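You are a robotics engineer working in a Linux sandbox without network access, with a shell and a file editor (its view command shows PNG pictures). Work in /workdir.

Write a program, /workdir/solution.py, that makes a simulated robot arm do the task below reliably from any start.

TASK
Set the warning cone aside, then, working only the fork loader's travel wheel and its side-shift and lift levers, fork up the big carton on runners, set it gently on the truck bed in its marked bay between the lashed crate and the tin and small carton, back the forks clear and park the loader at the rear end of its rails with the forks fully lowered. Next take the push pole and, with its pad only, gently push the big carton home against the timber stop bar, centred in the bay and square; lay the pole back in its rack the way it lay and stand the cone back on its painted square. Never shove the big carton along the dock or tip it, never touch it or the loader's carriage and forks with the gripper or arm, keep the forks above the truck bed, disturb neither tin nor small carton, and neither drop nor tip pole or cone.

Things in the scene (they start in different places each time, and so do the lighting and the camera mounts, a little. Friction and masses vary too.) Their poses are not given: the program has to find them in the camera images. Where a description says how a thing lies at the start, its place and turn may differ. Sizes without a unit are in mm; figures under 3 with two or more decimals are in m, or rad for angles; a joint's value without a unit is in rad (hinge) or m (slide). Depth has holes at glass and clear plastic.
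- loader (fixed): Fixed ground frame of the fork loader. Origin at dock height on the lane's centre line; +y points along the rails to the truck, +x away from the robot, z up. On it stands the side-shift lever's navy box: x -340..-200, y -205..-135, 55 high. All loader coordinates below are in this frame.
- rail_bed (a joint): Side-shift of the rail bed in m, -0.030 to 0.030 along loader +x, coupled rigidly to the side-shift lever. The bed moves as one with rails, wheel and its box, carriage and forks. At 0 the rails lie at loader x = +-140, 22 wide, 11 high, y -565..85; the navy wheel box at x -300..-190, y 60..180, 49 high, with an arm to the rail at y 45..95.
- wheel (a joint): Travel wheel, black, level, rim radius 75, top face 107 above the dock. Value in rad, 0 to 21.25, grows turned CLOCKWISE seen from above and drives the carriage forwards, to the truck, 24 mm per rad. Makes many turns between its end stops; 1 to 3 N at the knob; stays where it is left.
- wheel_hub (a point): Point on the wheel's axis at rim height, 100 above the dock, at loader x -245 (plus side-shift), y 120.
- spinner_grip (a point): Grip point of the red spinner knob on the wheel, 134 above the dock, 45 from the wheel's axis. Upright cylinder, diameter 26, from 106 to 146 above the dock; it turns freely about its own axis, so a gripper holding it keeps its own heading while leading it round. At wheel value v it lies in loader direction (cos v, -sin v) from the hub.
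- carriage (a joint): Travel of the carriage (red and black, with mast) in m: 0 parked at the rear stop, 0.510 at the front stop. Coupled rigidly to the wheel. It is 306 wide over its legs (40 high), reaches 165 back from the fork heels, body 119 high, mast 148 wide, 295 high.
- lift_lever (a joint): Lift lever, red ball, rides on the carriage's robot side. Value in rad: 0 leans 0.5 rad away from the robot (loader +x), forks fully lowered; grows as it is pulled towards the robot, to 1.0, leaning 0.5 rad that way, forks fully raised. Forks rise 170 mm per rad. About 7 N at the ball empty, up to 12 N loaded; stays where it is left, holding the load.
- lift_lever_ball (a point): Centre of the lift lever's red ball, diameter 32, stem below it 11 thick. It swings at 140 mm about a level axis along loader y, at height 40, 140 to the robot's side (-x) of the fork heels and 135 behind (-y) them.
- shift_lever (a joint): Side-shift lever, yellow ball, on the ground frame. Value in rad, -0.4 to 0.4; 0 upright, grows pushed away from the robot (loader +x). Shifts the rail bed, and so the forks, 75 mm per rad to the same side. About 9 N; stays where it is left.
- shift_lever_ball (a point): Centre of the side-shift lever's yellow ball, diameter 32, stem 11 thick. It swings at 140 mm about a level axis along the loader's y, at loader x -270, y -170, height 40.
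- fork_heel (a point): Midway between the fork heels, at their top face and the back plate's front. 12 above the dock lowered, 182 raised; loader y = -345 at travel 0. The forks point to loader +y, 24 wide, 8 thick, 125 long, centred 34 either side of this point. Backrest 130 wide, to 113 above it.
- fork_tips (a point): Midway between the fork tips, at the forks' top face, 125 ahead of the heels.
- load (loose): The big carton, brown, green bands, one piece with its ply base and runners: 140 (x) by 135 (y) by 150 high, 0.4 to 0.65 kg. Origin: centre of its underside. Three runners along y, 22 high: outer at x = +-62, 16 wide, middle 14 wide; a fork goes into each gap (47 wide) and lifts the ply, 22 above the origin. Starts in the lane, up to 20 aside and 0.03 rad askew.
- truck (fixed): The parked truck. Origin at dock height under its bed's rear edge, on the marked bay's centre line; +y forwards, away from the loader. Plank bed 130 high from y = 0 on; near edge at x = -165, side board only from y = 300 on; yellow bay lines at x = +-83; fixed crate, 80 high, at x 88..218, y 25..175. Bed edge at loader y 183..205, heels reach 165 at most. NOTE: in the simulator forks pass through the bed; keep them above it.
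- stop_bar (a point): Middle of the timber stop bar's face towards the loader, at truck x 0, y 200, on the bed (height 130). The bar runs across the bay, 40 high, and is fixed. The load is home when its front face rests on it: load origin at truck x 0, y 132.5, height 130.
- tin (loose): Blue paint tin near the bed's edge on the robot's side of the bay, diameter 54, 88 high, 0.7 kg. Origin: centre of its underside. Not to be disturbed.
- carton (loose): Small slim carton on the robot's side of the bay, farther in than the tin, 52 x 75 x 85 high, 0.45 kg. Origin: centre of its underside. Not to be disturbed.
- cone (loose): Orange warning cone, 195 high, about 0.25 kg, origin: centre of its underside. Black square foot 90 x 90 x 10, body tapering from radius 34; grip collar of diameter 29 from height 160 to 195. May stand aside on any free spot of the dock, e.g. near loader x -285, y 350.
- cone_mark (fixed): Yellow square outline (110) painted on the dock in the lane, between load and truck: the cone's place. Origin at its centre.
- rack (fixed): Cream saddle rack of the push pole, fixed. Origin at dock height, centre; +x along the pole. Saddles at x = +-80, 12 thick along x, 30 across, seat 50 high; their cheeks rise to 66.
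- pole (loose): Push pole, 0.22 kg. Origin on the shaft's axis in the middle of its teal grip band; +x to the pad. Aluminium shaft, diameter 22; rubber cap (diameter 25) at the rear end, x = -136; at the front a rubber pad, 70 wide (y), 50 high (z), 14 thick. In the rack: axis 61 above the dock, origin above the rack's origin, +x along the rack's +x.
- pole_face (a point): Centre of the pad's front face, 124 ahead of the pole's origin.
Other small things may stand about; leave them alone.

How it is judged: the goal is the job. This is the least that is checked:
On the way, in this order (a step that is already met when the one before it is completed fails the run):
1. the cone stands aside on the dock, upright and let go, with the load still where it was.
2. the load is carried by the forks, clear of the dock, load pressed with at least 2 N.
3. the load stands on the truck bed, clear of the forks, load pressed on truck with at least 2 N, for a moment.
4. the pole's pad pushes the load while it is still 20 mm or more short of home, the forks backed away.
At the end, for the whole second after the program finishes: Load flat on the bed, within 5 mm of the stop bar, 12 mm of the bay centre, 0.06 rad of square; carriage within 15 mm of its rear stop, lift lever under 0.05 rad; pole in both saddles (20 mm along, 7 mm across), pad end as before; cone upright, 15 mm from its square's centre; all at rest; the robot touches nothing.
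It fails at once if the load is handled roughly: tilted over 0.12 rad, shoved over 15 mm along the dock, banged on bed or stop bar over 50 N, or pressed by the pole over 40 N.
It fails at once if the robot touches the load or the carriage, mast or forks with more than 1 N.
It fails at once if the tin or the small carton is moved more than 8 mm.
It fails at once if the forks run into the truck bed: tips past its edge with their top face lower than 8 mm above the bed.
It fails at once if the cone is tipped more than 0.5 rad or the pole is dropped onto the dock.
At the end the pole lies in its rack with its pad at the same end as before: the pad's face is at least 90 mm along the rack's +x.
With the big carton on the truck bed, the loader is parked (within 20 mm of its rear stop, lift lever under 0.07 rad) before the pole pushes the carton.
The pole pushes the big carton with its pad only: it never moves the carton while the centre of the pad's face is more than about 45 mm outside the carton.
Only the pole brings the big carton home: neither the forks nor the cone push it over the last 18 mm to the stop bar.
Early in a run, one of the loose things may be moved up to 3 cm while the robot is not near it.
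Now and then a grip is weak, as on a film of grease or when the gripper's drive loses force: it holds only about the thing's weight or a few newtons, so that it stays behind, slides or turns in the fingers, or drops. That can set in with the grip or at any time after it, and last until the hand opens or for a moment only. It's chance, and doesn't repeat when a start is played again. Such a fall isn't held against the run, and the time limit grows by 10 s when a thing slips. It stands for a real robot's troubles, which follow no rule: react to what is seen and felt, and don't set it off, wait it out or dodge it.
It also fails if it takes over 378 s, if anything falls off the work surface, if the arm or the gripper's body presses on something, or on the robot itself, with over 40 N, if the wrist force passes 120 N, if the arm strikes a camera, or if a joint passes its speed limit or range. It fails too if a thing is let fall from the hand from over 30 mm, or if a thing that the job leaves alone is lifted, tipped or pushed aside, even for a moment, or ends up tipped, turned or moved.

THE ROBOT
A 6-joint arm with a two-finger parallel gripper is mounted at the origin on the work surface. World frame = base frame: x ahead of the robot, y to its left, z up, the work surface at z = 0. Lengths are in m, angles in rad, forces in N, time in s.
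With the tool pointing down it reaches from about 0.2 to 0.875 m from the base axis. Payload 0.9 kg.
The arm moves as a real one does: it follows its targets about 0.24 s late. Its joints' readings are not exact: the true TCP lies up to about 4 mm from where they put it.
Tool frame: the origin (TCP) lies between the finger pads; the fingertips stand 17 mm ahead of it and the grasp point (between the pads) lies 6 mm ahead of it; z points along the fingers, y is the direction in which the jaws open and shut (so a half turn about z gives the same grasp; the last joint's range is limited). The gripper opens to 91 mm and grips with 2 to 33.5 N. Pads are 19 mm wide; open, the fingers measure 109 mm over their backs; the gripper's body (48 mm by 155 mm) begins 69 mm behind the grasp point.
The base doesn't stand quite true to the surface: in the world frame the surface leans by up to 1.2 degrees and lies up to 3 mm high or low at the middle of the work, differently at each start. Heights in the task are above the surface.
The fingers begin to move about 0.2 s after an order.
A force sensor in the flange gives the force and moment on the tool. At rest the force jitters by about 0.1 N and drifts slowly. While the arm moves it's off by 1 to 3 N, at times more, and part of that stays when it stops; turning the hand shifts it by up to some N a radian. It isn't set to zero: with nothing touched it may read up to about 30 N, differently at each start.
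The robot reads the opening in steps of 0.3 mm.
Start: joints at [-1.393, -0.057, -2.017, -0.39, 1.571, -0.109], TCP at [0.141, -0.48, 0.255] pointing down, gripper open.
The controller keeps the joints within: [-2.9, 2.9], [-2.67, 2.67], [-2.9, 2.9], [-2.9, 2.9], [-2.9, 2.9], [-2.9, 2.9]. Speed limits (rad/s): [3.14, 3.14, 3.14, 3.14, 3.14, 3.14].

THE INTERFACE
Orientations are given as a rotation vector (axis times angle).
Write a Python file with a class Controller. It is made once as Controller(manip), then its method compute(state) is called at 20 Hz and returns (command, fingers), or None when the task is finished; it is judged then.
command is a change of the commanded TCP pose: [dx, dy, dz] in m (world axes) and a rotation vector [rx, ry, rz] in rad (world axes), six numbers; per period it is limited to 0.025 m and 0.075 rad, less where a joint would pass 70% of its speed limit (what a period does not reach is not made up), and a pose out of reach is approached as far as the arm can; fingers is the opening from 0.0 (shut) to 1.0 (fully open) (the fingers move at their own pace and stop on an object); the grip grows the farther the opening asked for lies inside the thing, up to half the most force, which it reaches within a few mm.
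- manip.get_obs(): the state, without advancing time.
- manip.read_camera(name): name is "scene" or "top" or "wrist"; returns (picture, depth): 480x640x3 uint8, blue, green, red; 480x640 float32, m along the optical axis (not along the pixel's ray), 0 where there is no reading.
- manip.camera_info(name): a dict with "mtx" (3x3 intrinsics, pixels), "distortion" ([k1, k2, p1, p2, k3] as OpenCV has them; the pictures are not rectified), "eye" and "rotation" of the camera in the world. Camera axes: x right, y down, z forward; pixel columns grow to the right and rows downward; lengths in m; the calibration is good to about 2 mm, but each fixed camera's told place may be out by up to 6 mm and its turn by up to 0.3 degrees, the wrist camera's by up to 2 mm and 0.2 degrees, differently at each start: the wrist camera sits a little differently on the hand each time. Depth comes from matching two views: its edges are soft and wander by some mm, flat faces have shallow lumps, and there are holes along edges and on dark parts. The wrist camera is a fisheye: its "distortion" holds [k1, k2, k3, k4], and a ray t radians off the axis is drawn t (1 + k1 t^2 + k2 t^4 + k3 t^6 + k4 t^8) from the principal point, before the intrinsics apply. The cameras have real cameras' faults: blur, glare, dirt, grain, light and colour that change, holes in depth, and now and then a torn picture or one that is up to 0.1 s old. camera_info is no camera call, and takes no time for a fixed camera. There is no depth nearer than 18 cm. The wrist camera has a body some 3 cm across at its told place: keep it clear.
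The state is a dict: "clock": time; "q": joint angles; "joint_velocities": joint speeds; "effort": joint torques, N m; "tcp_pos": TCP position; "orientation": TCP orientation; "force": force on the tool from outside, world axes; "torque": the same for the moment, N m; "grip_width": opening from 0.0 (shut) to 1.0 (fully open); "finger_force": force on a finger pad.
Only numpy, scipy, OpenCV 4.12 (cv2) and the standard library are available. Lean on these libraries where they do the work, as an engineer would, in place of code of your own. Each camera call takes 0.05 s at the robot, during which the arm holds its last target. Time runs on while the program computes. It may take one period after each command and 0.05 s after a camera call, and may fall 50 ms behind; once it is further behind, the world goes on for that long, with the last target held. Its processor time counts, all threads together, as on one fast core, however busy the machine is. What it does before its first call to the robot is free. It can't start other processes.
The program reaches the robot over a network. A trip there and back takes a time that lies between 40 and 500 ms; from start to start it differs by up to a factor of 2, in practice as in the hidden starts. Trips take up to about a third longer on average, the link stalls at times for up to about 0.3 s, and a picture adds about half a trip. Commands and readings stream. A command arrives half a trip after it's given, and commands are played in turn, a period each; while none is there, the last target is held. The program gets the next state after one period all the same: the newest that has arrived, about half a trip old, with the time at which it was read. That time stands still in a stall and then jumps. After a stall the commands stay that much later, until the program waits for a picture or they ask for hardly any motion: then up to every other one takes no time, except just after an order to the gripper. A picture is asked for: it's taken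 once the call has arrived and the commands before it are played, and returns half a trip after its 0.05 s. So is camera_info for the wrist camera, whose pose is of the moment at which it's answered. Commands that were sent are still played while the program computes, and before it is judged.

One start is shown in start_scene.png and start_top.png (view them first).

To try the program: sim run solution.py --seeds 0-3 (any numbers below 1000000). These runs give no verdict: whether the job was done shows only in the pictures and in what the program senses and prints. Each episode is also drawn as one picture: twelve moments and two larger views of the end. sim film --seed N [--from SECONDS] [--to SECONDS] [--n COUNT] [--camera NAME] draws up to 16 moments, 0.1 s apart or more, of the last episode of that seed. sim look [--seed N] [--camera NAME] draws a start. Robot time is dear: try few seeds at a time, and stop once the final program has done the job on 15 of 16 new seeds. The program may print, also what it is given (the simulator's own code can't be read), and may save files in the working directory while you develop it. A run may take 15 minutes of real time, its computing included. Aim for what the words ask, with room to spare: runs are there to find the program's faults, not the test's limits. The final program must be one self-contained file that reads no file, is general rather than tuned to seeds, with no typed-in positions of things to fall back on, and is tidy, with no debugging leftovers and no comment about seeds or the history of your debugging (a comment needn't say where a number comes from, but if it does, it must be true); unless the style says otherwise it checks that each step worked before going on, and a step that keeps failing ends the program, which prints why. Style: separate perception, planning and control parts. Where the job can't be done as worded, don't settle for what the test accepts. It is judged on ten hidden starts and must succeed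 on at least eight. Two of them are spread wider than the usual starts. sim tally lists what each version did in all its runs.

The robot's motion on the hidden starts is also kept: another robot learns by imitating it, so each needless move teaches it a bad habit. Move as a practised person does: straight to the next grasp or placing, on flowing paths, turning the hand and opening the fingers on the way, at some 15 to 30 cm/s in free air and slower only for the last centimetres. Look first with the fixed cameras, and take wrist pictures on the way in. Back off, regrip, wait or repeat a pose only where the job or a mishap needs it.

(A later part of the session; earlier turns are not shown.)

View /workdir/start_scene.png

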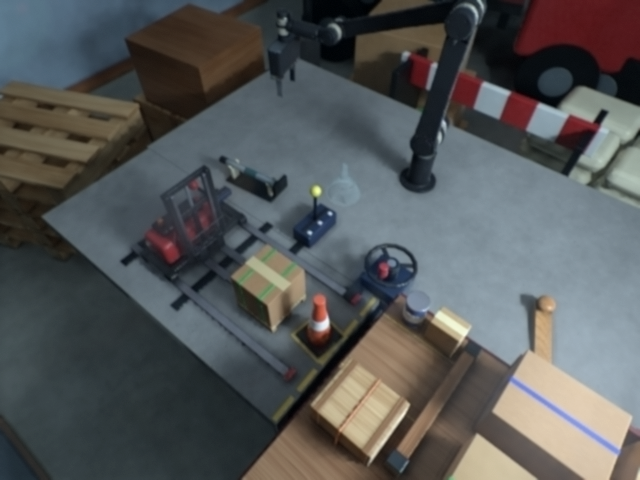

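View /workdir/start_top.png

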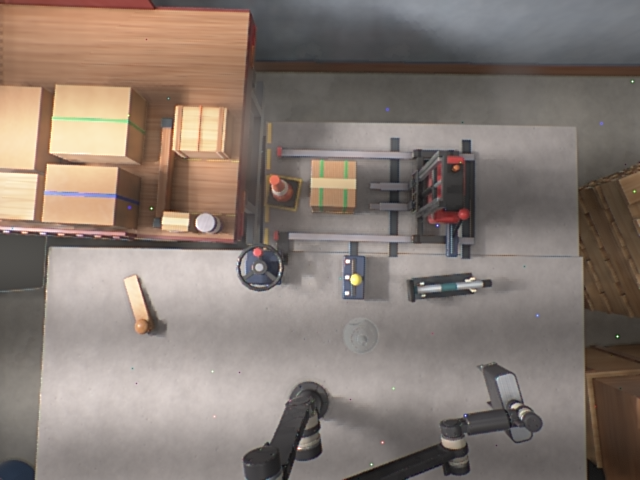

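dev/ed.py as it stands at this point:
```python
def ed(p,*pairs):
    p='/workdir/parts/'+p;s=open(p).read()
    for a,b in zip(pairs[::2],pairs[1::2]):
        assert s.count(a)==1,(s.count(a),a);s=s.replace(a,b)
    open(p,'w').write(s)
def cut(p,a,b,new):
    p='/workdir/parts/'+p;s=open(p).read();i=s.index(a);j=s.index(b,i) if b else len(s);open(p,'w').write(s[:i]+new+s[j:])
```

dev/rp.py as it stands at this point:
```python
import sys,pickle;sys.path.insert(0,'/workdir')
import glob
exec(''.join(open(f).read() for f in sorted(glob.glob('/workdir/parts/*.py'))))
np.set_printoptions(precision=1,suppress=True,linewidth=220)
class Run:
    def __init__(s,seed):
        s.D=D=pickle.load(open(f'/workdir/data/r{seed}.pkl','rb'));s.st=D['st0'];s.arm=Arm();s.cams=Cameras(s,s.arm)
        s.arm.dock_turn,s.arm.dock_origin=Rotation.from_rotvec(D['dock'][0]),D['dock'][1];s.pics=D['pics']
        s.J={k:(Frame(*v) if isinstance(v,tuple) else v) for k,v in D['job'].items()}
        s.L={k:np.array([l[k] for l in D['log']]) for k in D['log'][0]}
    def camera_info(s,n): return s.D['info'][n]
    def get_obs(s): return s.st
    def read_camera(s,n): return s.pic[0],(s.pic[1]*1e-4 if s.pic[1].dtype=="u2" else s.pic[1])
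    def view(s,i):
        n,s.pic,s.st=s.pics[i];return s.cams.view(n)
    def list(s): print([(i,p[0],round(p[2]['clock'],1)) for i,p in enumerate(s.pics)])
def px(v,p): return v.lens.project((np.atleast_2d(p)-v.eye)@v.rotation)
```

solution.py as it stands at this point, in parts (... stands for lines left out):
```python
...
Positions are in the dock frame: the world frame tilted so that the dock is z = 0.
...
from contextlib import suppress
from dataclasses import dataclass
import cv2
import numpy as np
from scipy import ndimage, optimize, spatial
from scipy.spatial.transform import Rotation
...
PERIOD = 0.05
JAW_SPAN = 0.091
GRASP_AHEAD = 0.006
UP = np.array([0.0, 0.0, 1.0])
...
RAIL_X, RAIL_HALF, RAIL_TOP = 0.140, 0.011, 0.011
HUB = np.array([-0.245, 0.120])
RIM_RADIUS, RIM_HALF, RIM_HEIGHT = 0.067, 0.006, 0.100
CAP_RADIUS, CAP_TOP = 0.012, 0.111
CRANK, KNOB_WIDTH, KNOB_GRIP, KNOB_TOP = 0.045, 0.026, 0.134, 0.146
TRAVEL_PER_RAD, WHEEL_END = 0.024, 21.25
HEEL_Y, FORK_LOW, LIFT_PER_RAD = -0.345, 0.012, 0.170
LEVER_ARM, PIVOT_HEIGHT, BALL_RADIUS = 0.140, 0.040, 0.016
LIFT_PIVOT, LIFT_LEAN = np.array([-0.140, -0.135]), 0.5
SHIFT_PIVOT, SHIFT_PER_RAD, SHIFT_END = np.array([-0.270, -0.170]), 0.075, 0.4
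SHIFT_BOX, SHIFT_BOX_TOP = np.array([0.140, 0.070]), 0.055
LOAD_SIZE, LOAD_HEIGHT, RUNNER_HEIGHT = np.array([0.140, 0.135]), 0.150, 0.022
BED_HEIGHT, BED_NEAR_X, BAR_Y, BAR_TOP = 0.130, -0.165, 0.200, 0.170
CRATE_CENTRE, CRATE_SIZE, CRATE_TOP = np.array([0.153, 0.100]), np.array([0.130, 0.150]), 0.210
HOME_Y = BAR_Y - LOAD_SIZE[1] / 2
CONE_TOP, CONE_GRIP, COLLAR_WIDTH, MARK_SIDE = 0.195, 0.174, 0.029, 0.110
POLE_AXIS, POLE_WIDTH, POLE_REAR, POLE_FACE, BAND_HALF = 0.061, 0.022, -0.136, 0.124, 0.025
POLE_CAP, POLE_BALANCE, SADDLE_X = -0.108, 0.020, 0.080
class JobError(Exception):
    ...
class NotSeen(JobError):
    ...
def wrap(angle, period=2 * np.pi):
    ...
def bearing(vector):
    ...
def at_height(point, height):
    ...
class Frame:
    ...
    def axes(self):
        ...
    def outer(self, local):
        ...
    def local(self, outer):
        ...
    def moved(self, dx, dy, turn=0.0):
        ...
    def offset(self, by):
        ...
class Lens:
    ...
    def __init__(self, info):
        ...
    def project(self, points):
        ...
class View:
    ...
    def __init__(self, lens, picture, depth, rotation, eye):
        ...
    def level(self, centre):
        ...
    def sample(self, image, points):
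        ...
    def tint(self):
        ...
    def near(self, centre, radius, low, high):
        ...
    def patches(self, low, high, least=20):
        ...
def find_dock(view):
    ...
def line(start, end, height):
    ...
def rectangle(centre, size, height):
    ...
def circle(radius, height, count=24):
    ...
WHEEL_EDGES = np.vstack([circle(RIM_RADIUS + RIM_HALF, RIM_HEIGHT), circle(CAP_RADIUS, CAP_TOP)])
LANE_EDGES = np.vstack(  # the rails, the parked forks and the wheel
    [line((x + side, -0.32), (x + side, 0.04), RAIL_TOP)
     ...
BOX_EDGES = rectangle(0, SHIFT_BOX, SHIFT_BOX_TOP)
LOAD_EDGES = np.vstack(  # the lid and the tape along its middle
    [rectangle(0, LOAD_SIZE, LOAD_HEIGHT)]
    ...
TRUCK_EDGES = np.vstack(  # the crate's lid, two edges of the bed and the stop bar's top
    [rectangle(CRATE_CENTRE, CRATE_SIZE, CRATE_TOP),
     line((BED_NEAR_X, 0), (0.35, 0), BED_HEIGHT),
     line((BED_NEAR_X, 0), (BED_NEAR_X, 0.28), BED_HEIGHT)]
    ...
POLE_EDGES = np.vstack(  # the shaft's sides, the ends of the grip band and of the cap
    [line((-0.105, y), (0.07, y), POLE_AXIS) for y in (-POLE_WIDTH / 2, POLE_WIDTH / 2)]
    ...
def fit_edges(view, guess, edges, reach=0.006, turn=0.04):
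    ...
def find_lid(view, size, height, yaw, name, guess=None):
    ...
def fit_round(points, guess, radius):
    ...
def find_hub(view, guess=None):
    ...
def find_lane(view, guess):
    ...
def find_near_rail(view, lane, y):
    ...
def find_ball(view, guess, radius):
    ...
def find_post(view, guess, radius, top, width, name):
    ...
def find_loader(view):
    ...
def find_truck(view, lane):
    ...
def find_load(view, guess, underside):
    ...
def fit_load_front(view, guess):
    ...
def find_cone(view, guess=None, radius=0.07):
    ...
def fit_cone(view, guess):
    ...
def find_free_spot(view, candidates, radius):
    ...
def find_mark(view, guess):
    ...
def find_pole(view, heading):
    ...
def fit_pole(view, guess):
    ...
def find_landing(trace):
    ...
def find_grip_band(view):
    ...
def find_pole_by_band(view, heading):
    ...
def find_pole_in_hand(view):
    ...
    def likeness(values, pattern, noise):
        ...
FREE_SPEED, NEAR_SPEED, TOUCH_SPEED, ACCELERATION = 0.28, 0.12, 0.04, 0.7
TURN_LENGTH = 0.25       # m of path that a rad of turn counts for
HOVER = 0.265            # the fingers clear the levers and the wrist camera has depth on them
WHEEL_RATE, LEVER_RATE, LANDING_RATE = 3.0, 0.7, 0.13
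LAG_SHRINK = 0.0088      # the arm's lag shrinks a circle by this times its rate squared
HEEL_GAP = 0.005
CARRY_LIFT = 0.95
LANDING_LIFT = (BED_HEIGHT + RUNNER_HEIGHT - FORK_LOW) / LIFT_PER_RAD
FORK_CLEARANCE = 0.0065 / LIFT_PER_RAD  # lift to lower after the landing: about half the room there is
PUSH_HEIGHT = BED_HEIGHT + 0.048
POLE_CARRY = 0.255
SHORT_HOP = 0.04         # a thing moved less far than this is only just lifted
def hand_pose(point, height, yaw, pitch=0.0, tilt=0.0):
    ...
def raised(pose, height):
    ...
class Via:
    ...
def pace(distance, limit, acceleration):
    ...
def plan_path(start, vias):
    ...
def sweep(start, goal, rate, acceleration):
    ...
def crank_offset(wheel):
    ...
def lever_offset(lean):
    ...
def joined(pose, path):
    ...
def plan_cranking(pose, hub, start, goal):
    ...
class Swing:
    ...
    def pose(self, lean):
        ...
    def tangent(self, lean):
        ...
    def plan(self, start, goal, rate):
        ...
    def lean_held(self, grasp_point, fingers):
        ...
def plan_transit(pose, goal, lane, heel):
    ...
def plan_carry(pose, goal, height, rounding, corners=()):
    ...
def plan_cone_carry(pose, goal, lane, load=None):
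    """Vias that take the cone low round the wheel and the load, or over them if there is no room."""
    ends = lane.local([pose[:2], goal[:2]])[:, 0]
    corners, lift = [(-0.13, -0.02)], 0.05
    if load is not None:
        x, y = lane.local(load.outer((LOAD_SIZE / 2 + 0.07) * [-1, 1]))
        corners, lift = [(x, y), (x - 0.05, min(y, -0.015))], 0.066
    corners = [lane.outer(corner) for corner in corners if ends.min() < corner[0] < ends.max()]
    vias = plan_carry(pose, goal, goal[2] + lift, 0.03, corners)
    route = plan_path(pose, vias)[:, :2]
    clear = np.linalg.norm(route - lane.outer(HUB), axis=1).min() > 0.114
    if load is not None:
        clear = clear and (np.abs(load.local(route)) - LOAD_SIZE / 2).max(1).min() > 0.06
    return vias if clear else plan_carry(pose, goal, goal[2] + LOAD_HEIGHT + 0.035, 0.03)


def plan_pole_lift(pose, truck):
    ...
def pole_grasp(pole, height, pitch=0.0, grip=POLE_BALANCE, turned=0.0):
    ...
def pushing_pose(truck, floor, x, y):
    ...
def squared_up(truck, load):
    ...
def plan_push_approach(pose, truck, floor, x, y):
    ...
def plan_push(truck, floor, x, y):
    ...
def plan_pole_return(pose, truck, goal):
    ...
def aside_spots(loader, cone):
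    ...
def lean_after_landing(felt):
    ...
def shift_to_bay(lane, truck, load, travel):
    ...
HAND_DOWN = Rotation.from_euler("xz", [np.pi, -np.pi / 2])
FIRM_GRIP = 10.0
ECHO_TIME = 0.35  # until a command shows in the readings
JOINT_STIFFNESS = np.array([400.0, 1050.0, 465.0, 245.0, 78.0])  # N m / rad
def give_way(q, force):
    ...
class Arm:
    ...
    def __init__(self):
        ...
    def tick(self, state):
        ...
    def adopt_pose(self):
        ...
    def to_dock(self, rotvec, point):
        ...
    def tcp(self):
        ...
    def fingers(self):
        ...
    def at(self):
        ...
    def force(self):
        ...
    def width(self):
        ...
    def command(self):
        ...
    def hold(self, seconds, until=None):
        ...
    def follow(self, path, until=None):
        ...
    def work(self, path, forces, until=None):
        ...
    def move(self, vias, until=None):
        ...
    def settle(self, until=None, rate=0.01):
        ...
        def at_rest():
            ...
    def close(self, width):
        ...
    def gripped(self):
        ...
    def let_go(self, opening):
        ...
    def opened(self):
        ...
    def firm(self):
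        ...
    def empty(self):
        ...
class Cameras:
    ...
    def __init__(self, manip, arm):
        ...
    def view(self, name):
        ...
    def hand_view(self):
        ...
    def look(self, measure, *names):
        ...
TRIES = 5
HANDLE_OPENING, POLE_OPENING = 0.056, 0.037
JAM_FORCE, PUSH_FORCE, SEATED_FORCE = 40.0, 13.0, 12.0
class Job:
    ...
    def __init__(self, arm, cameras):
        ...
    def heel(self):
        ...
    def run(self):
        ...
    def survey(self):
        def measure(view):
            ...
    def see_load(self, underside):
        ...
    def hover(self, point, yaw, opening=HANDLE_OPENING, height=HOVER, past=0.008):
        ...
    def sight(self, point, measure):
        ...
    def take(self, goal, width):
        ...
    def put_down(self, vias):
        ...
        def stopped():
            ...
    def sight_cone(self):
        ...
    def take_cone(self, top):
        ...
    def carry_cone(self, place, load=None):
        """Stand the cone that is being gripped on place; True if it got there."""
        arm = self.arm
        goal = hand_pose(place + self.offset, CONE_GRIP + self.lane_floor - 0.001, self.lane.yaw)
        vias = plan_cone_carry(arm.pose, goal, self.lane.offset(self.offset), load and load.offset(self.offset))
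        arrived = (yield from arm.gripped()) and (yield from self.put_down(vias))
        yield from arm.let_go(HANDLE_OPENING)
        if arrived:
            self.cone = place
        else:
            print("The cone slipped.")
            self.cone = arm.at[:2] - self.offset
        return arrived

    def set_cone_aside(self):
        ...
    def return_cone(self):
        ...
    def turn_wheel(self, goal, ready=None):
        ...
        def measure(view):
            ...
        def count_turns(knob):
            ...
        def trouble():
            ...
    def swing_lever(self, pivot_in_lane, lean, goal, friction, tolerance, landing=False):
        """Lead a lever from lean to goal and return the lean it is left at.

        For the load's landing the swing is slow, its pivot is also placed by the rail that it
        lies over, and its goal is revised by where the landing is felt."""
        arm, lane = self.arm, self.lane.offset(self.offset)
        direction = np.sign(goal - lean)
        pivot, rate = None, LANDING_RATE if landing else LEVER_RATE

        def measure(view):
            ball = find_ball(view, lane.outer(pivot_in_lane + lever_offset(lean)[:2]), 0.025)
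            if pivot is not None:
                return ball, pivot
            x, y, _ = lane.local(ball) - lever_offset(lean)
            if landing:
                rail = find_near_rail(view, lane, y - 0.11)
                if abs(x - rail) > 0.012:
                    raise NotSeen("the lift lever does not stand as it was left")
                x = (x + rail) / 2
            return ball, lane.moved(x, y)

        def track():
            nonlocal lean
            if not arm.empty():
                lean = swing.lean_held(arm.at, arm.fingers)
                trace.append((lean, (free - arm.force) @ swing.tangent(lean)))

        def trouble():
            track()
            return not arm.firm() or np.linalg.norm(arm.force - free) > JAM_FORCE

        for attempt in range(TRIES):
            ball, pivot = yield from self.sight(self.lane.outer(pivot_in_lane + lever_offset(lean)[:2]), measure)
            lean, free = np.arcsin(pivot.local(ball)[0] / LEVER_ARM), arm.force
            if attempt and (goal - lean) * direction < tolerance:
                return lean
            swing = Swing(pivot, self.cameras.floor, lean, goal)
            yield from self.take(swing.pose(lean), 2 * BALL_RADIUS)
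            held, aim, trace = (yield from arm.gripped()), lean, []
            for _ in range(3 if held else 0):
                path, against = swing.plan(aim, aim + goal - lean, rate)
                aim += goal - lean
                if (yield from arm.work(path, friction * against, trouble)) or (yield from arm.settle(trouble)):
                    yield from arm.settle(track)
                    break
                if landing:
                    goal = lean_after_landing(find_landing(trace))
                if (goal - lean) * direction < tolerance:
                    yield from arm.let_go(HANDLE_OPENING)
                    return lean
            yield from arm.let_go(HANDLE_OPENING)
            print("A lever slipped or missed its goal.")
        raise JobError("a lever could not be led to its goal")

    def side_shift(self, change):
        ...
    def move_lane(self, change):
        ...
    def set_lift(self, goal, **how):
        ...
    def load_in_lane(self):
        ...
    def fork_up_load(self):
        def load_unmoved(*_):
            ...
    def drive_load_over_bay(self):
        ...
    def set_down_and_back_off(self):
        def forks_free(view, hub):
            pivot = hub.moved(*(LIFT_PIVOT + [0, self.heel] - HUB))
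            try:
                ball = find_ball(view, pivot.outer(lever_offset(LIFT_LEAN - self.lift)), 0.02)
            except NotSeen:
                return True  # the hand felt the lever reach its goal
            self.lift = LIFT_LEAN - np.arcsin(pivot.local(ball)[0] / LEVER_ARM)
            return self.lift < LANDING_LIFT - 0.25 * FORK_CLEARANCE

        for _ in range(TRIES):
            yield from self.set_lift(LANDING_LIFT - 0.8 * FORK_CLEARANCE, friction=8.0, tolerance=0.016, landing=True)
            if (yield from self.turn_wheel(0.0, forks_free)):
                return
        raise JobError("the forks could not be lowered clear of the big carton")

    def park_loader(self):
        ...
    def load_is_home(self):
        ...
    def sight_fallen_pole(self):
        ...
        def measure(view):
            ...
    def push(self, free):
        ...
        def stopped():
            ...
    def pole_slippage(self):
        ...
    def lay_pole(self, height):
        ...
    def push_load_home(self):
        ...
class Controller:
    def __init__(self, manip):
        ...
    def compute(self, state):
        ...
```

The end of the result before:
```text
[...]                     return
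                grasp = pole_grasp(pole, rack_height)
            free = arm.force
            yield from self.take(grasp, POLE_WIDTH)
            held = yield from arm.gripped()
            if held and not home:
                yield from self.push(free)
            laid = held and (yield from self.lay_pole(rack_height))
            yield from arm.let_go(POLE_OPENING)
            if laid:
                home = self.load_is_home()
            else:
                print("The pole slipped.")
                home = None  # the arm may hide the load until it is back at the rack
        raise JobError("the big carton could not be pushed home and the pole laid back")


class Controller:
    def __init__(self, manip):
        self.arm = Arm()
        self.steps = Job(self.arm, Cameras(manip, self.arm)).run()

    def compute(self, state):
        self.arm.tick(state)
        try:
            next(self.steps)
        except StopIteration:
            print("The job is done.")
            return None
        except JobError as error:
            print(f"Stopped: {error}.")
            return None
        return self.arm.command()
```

```bash
cd /workdir/dev; python3 - <<'E'
from ed import *
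ed('5_job.py','''        vias = plan_cone_carry(arm.pose, goal, self.lane.offset(self.offset), load and load.offset(self.offset))
''','''        vias = plan_cone_carry(arm.pose, goal, self.lane.offset(self.offset),
                               load and load.offset(self.offset))
''','''            ball, pivot = yield from self.sight(self.lane.outer(pivot_in_lane + lever_offset(lean)[:2]), measure)
''','''            expected = self.lane.outer(pivot_in_lane + lever_offset(lean)[:2])
            ball, pivot = yield from self.sight(expected, measure)
''','''                if (yield from arm.work(path, friction * against, trouble)) or (yield from arm.settle(trouble)):
''','''                cut_short = yield from arm.work(path, friction * against, trouble)
                if cut_short or (yield from arm.settle(trouble)):
''',"FORK_CLEARANCE, friction=8.0, tolerance","FORK_CLEARANCE,\n                                     friction=8.0, tolerance")
ed('3_plan.py',"goal[2] + lift, 0.03","goal[2] + lift, lift - 0.032")
E
cd ..; cat parts/*.py | grep -v '#D$' > solution.py; cat > dev/t18.py <<'E'
from rp import *
for s in range(22):
    r=Run(s);T=[i for i,p in enumerate(r.pics) if p[0]=='top'];o=[]
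    for i in(T[1],T[-1]):
        P=r.J['truck'].local(r.view(i).near(r.J['truck'].outer([-.12,.1]),.13,.208,.224));P=P[P[:,0]<-.085]
        o.append(np.r_[P[P[:,1]<.095,:2].mean(0),P[P[:,1]>.1,:2].mean(0)]*1e3)
    print(s,o[0],o[1]-o[0])
E
python3 dev/t18.py; python3 - <<'E'
import re,ast
s=open('/workdir/solution.py').read()
for n in set(re.findall(r'\b[A-Z_]{3,}\b',s))|set(re.findall(r'def (\w+)',s)):
    if len(re.findall(r'\b'+n+r'\b',s))<2: print('unused',n)
E
sim run solution.py --seeds 200-207
```

```text
0 [-115.    56.  -115.3  141.4] [ 1.2  0.8  0.4 -0.3]
1 [-117.3   63.2 -119.1  143.6] [-0.1  0.3 -0.5 -0.2]
2 [-115.5   61.2 -114.1  143.6] [-0.5 -0.1 -1.   0.1]
3 [-115.9   61.  -117.2  142.5] [-0.4 -0.1  1.  -0.3]
4 [-114.3   61.6 -114.1  145.6] [-1.1 -0.1  0.7  0.7]
5 [-119.9   63.  -119.   142.4] [-0.  -0.8 -0.  -0.1]
6 [-116.8   63.6 -117.4  139.2] [ 0.4  0.5 -0.  -1.1]
7 [-117.7   58.6 -116.7  144.7] [-0.7  1.4  0.7 -0.2]
8 [-117.5   56.2 -118.7  140.2] [-0.7 -0.6  0.8  1.2]
9 [-117.5   62.3 -116.   146.4] [ 0.2  0.6 -0.1 -0.1]
10 [-118.3   61.  -119.5  143.7] [-0.   0.5  0.2 -1. ]
11 [-113.1   58.4 -115.3  141.9] [-0.4 -0.3 -0.4  0.4]
12 [-116.5   57.8 -115.1  146.6] [ 0.5  0.8 -0.1 -0.1]
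13 [-118.2   58.2 -117.3  137.7] [-0.5  0.9 -0.8 -1.2]
14 [-116.    61.7 -116.8  142.8] [ 0.8  0.   0.1 -0.6]
15 [-115.1   64.8 -115.5  140. ] [ 0.2  0.1 -0.3 -0.5]
16 [-118.8   62.  -117.9  139.4] [-1.  -1.2 -0.7 -0.9]
17 [-117.6   62.8 -114.9  141.1] [ 0.4  0.9 -0.4  0.9]
18 [-114.1   62.1 -115.5  143.8] [0.3 0.2 0.4 0.4]
19 [-117.4   58.  -117.6  141.7] [-0.3 -0.5 -0.  -1.1]
20 [-116.7   55.2 -117.6  136.5] [-1.  -0.6 -0.2 -1.1]
21 [-115.3   56.8 -118.9  139.8] [ 0.4 -0.8 -0.2 -0.2]
unused DIST_HUBER
unused compute
unused MORPH_TOPHAT
unused BORDER_REPLICATE
seed 200: ran (113.42 s, 0.28 s of it while the program computed)
  peaks (forces smoothed over 0.04 s; joint_speed as a share of its limit): {'wrist_N': 26.89, 'joint_speed': 0.33}
  printed:
    The job is done.
seed 201: ran (105.87 s, 0.36 s of it while the program computed)
  peaks (forces smoothed over 0.04 s; joint_speed as a share of its limit): {'wrist_N': 25.64, 'joint_speed': 0.36}
  printed:
    The job is done.
seed 202: ran (103.11 s, 0.28 s of it while the program computed)
  peaks (forces smoothed over 0.04 s; joint_speed as a share of its limit): {'wrist_N': 26.37, 'joint_speed': 0.32}
  printed:
    The job is done.
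seed 203: ran (116.35 s, 0.33 s of it while the program computed)
  peaks (forces smoothed over 0.04 s; joint_speed as a share of its limit): {'wrist_N': 25.16, 'joint_speed': 0.34}
  printed:
    The job is done.
seed 204: ran (111.32 s, 0.25 s of it while the program computed)
  peaks (forces smoothed over 0.04 s; joint_speed as a share of its limit): {'wrist_N': 27.07, 'joint_speed': 0.3}
  printed:
    The job is done.
seed 205: ran (99.47 s, 0.23 s of it while the program computed)
  peaks (forces smoothed over 0.04 s; joint_speed as a share of its limit): {'wrist_N': 26.58, 'joint_speed': 0.35}
  printed:
    The job is done.
seed 206: ran (110.87 s, 0.24 s of it while the program computed)
  peaks (forces smoothed over 0.04 s; joint_speed as a share of its limit): {'wrist_N': 26.31, 'joint_speed': 0.34}
  printed:
    The job is done.
seed 207: ran (107.08 s, 0.25 s of it while the program computed)
  peaks (forces smoothed over 0.04 s; joint_speed as a share of its limit): {'wrist_N': 26.5, 'joint_speed': 0.35}
  printed:
    The job is done.
seed 200 drawn, picture: /workdir/pics/film_106_200.png
seed 201 drawn, picture: /workdir/pics/film_106_201.png
seed 202 drawn, picture: /workdir/pics/film_106_202.png
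seed 203 drawn, picture: /workdir/pics/film_106_203.png
seed 204 drawn, picture: /workdir/pics/film_106_204.png
seed 205 drawn, picture: /workdir/pics/film_106_205.png
seed 206 drawn, picture: /workdir/pics/film_106_206.png
seed 207 drawn, picture: /workdir/pics/film_106_207.png
8 run
```

```bash
cd /workdir; sim run solution.py --seeds 208-215 | grep -v 'drawn\|printed'; python3 - <<'E'
import cv2,glob,numpy as np
ims=[]
for s in range(200,216):
    im=cv2.imread(glob.glob(f'/workdir/pics/film_*_{s}.png')[0])[745:1005,700:1100];ims.append(cv2.putText(cv2.resize(im,None,fx=1.25,fy=1.25),str(s),(5,315),0,.7,(0,0,255),2))
cv2.imwrite('/workdir/pics/a.png',np.vstack([np.hstack(ims[i:i+4]) for i in range(0,16,4)]))
E
sim tally solution.py | tail -8
```

View /workdir/pics/a.png

```text
seed 208: ran (110.03 s, 0.25 s of it while the program computed)
  peaks (forces smoothed over 0.04 s; joint_speed as a share of its limit): {'wrist_N': 24.89, 'joint_speed': 0.34}
    The job is done.
seed 209: ran (102.98 s, 0.32 s of it while the program computed)
  peaks (forces smoothed over 0.04 s; joint_speed as a share of its limit): {'wrist_N': 26.31, 'joint_speed': 0.33}
    The job is done.
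seed 210: ran (113.92 s, 0.25 s of it while the program computed)
  peaks (forces smoothed over 0.04 s; joint_speed as a share of its limit): {'wrist_N': 25.58, 'joint_speed': 0.32}
    The job is done.
seed 211: ran (105.78 s, 0.28 s of it while the program computed)
  peaks (forces smoothed over 0.04 s; joint_speed as a share of its limit): {'wrist_N': 24.49, 'joint_speed': 0.35}
    The job is done.
seed 212: ran (115.81 s, 0.24 s of it while the program computed)
  peaks (forces smoothed over 0.04 s; joint_speed as a share of its limit): {'wrist_N': 24.88, 'joint_speed': 0.34}
    The job is done.
seed 213: ran (111.71 s, 0.23 s of it while the program computed)
  peaks (forces smoothed over 0.04 s; joint_speed as a share of its limit): {'wrist_N': 25.15, 'joint_speed': 0.3}
    The job is done.
seed 214: ran (101.93 s, 0.28 s of it while the program computed)
  peaks (forces smoothed over 0.04 s; joint_speed as a share of its limit): {'wrist_N': 19.2, 'joint_speed': 0.34}
    The job is done.
seed 215: ran (113.93 s, 0.27 s of it while the program computed)
  peaks (forces smoothed over 0.04 s; joint_speed as a share of its limit): {'wrist_N': 25.09, 'joint_speed': 0.4}
    The job is done.
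8 run
version 7, dev/logged.py: 4 runs, on seeds 7,10-12; peak wrist force 28 N, highest fall 0 mm, largest shift of a thing to be left alone 0 mm
version 8, dev/cap1.py: 60 runs, on seeds 100-159; peak wrist force 0 N, highest fall 0 mm, largest shift of a thing to be left alone 0 mm
version 9, dev/logged.py: 1 runs, on seeds 13; peak wrist force 3 N, highest fall 147 mm, largest shift of a thing to be left alone 0 mm
version 10, dev/logged.py: 1 runs, on seeds 14; peak wrist force 26 N, highest fall 52 mm, largest shift of a thing to be left alone 0 mm
version 11, dev/logged.py: 1 runs, on seeds 13; peak wrist force 35 N, highest fall 167 mm, largest shift of a thing to be left alone 0 mm
version 12, dev/logged.py: 2 runs, on seeds 13,15; peak wrist force 29 N, highest fall 152 mm, largest shift of a thing to be left alone 0 mm
version 13, dev/logged.py: 6 runs, on seeds 16-21; peak wrist force 27 N, highest fall 0 mm, largest shift of a thing to be left alone 0 mm
version 14, solution.py as it stands: 16 runs, on seeds 200-215; peak wrist force 27 N, highest fall 0 mm, largest shift of a thing to be left alone 0 mm
```

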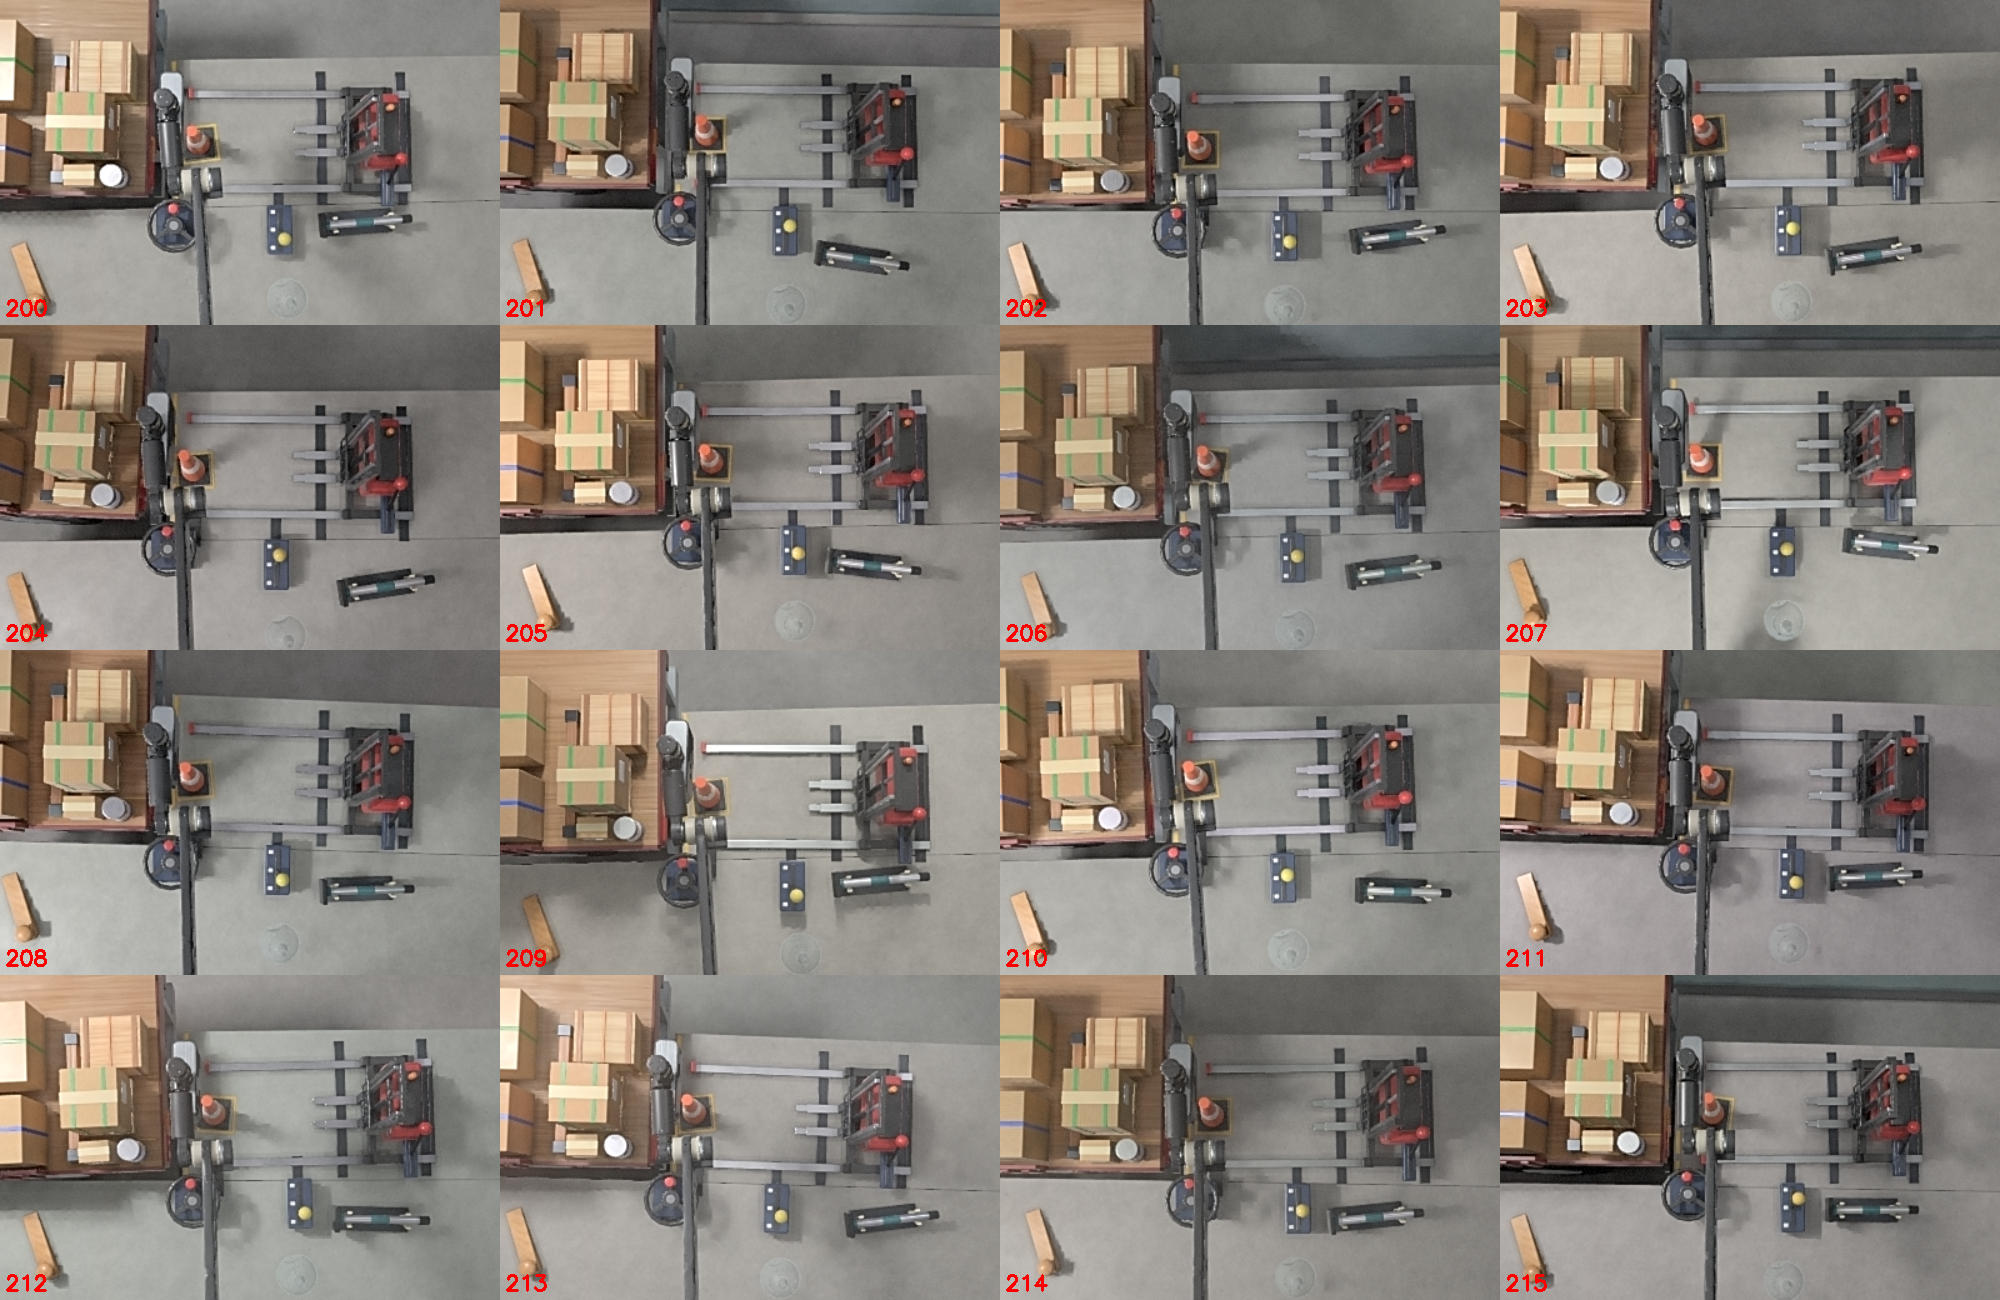

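```bash
cd /workdir; sim tally | tail -1; grep -n 'print(\|open(\|pickle\|seed\|#D\|^import\|^from' solution.py; wc -l solution.py
```

```text
version 14, solution.py as it stands: 16 runs, on seeds 200-215; peak wrist force 27 N, highest fall 0 mm, largest shift of a thing to be left alone 0 mm
9:from contextlib import suppress
10:from dataclasses import dataclass
12:import cv2
13:import numpy as np
14:from scipy import ndimage, optimize, spatial
15:from scipy.spatial.transform import Rotation
1115:            print("The cone slipped.")
1178:            print("The wheel's knob slipped or stuck.")
1234:            print("A lever slipped or missed its goal.")
1405:                print("The pole slipped.")
1420:            print("The job is done.")
1423:            print(f"Stopped: {error}.")
1425 solution.py
```

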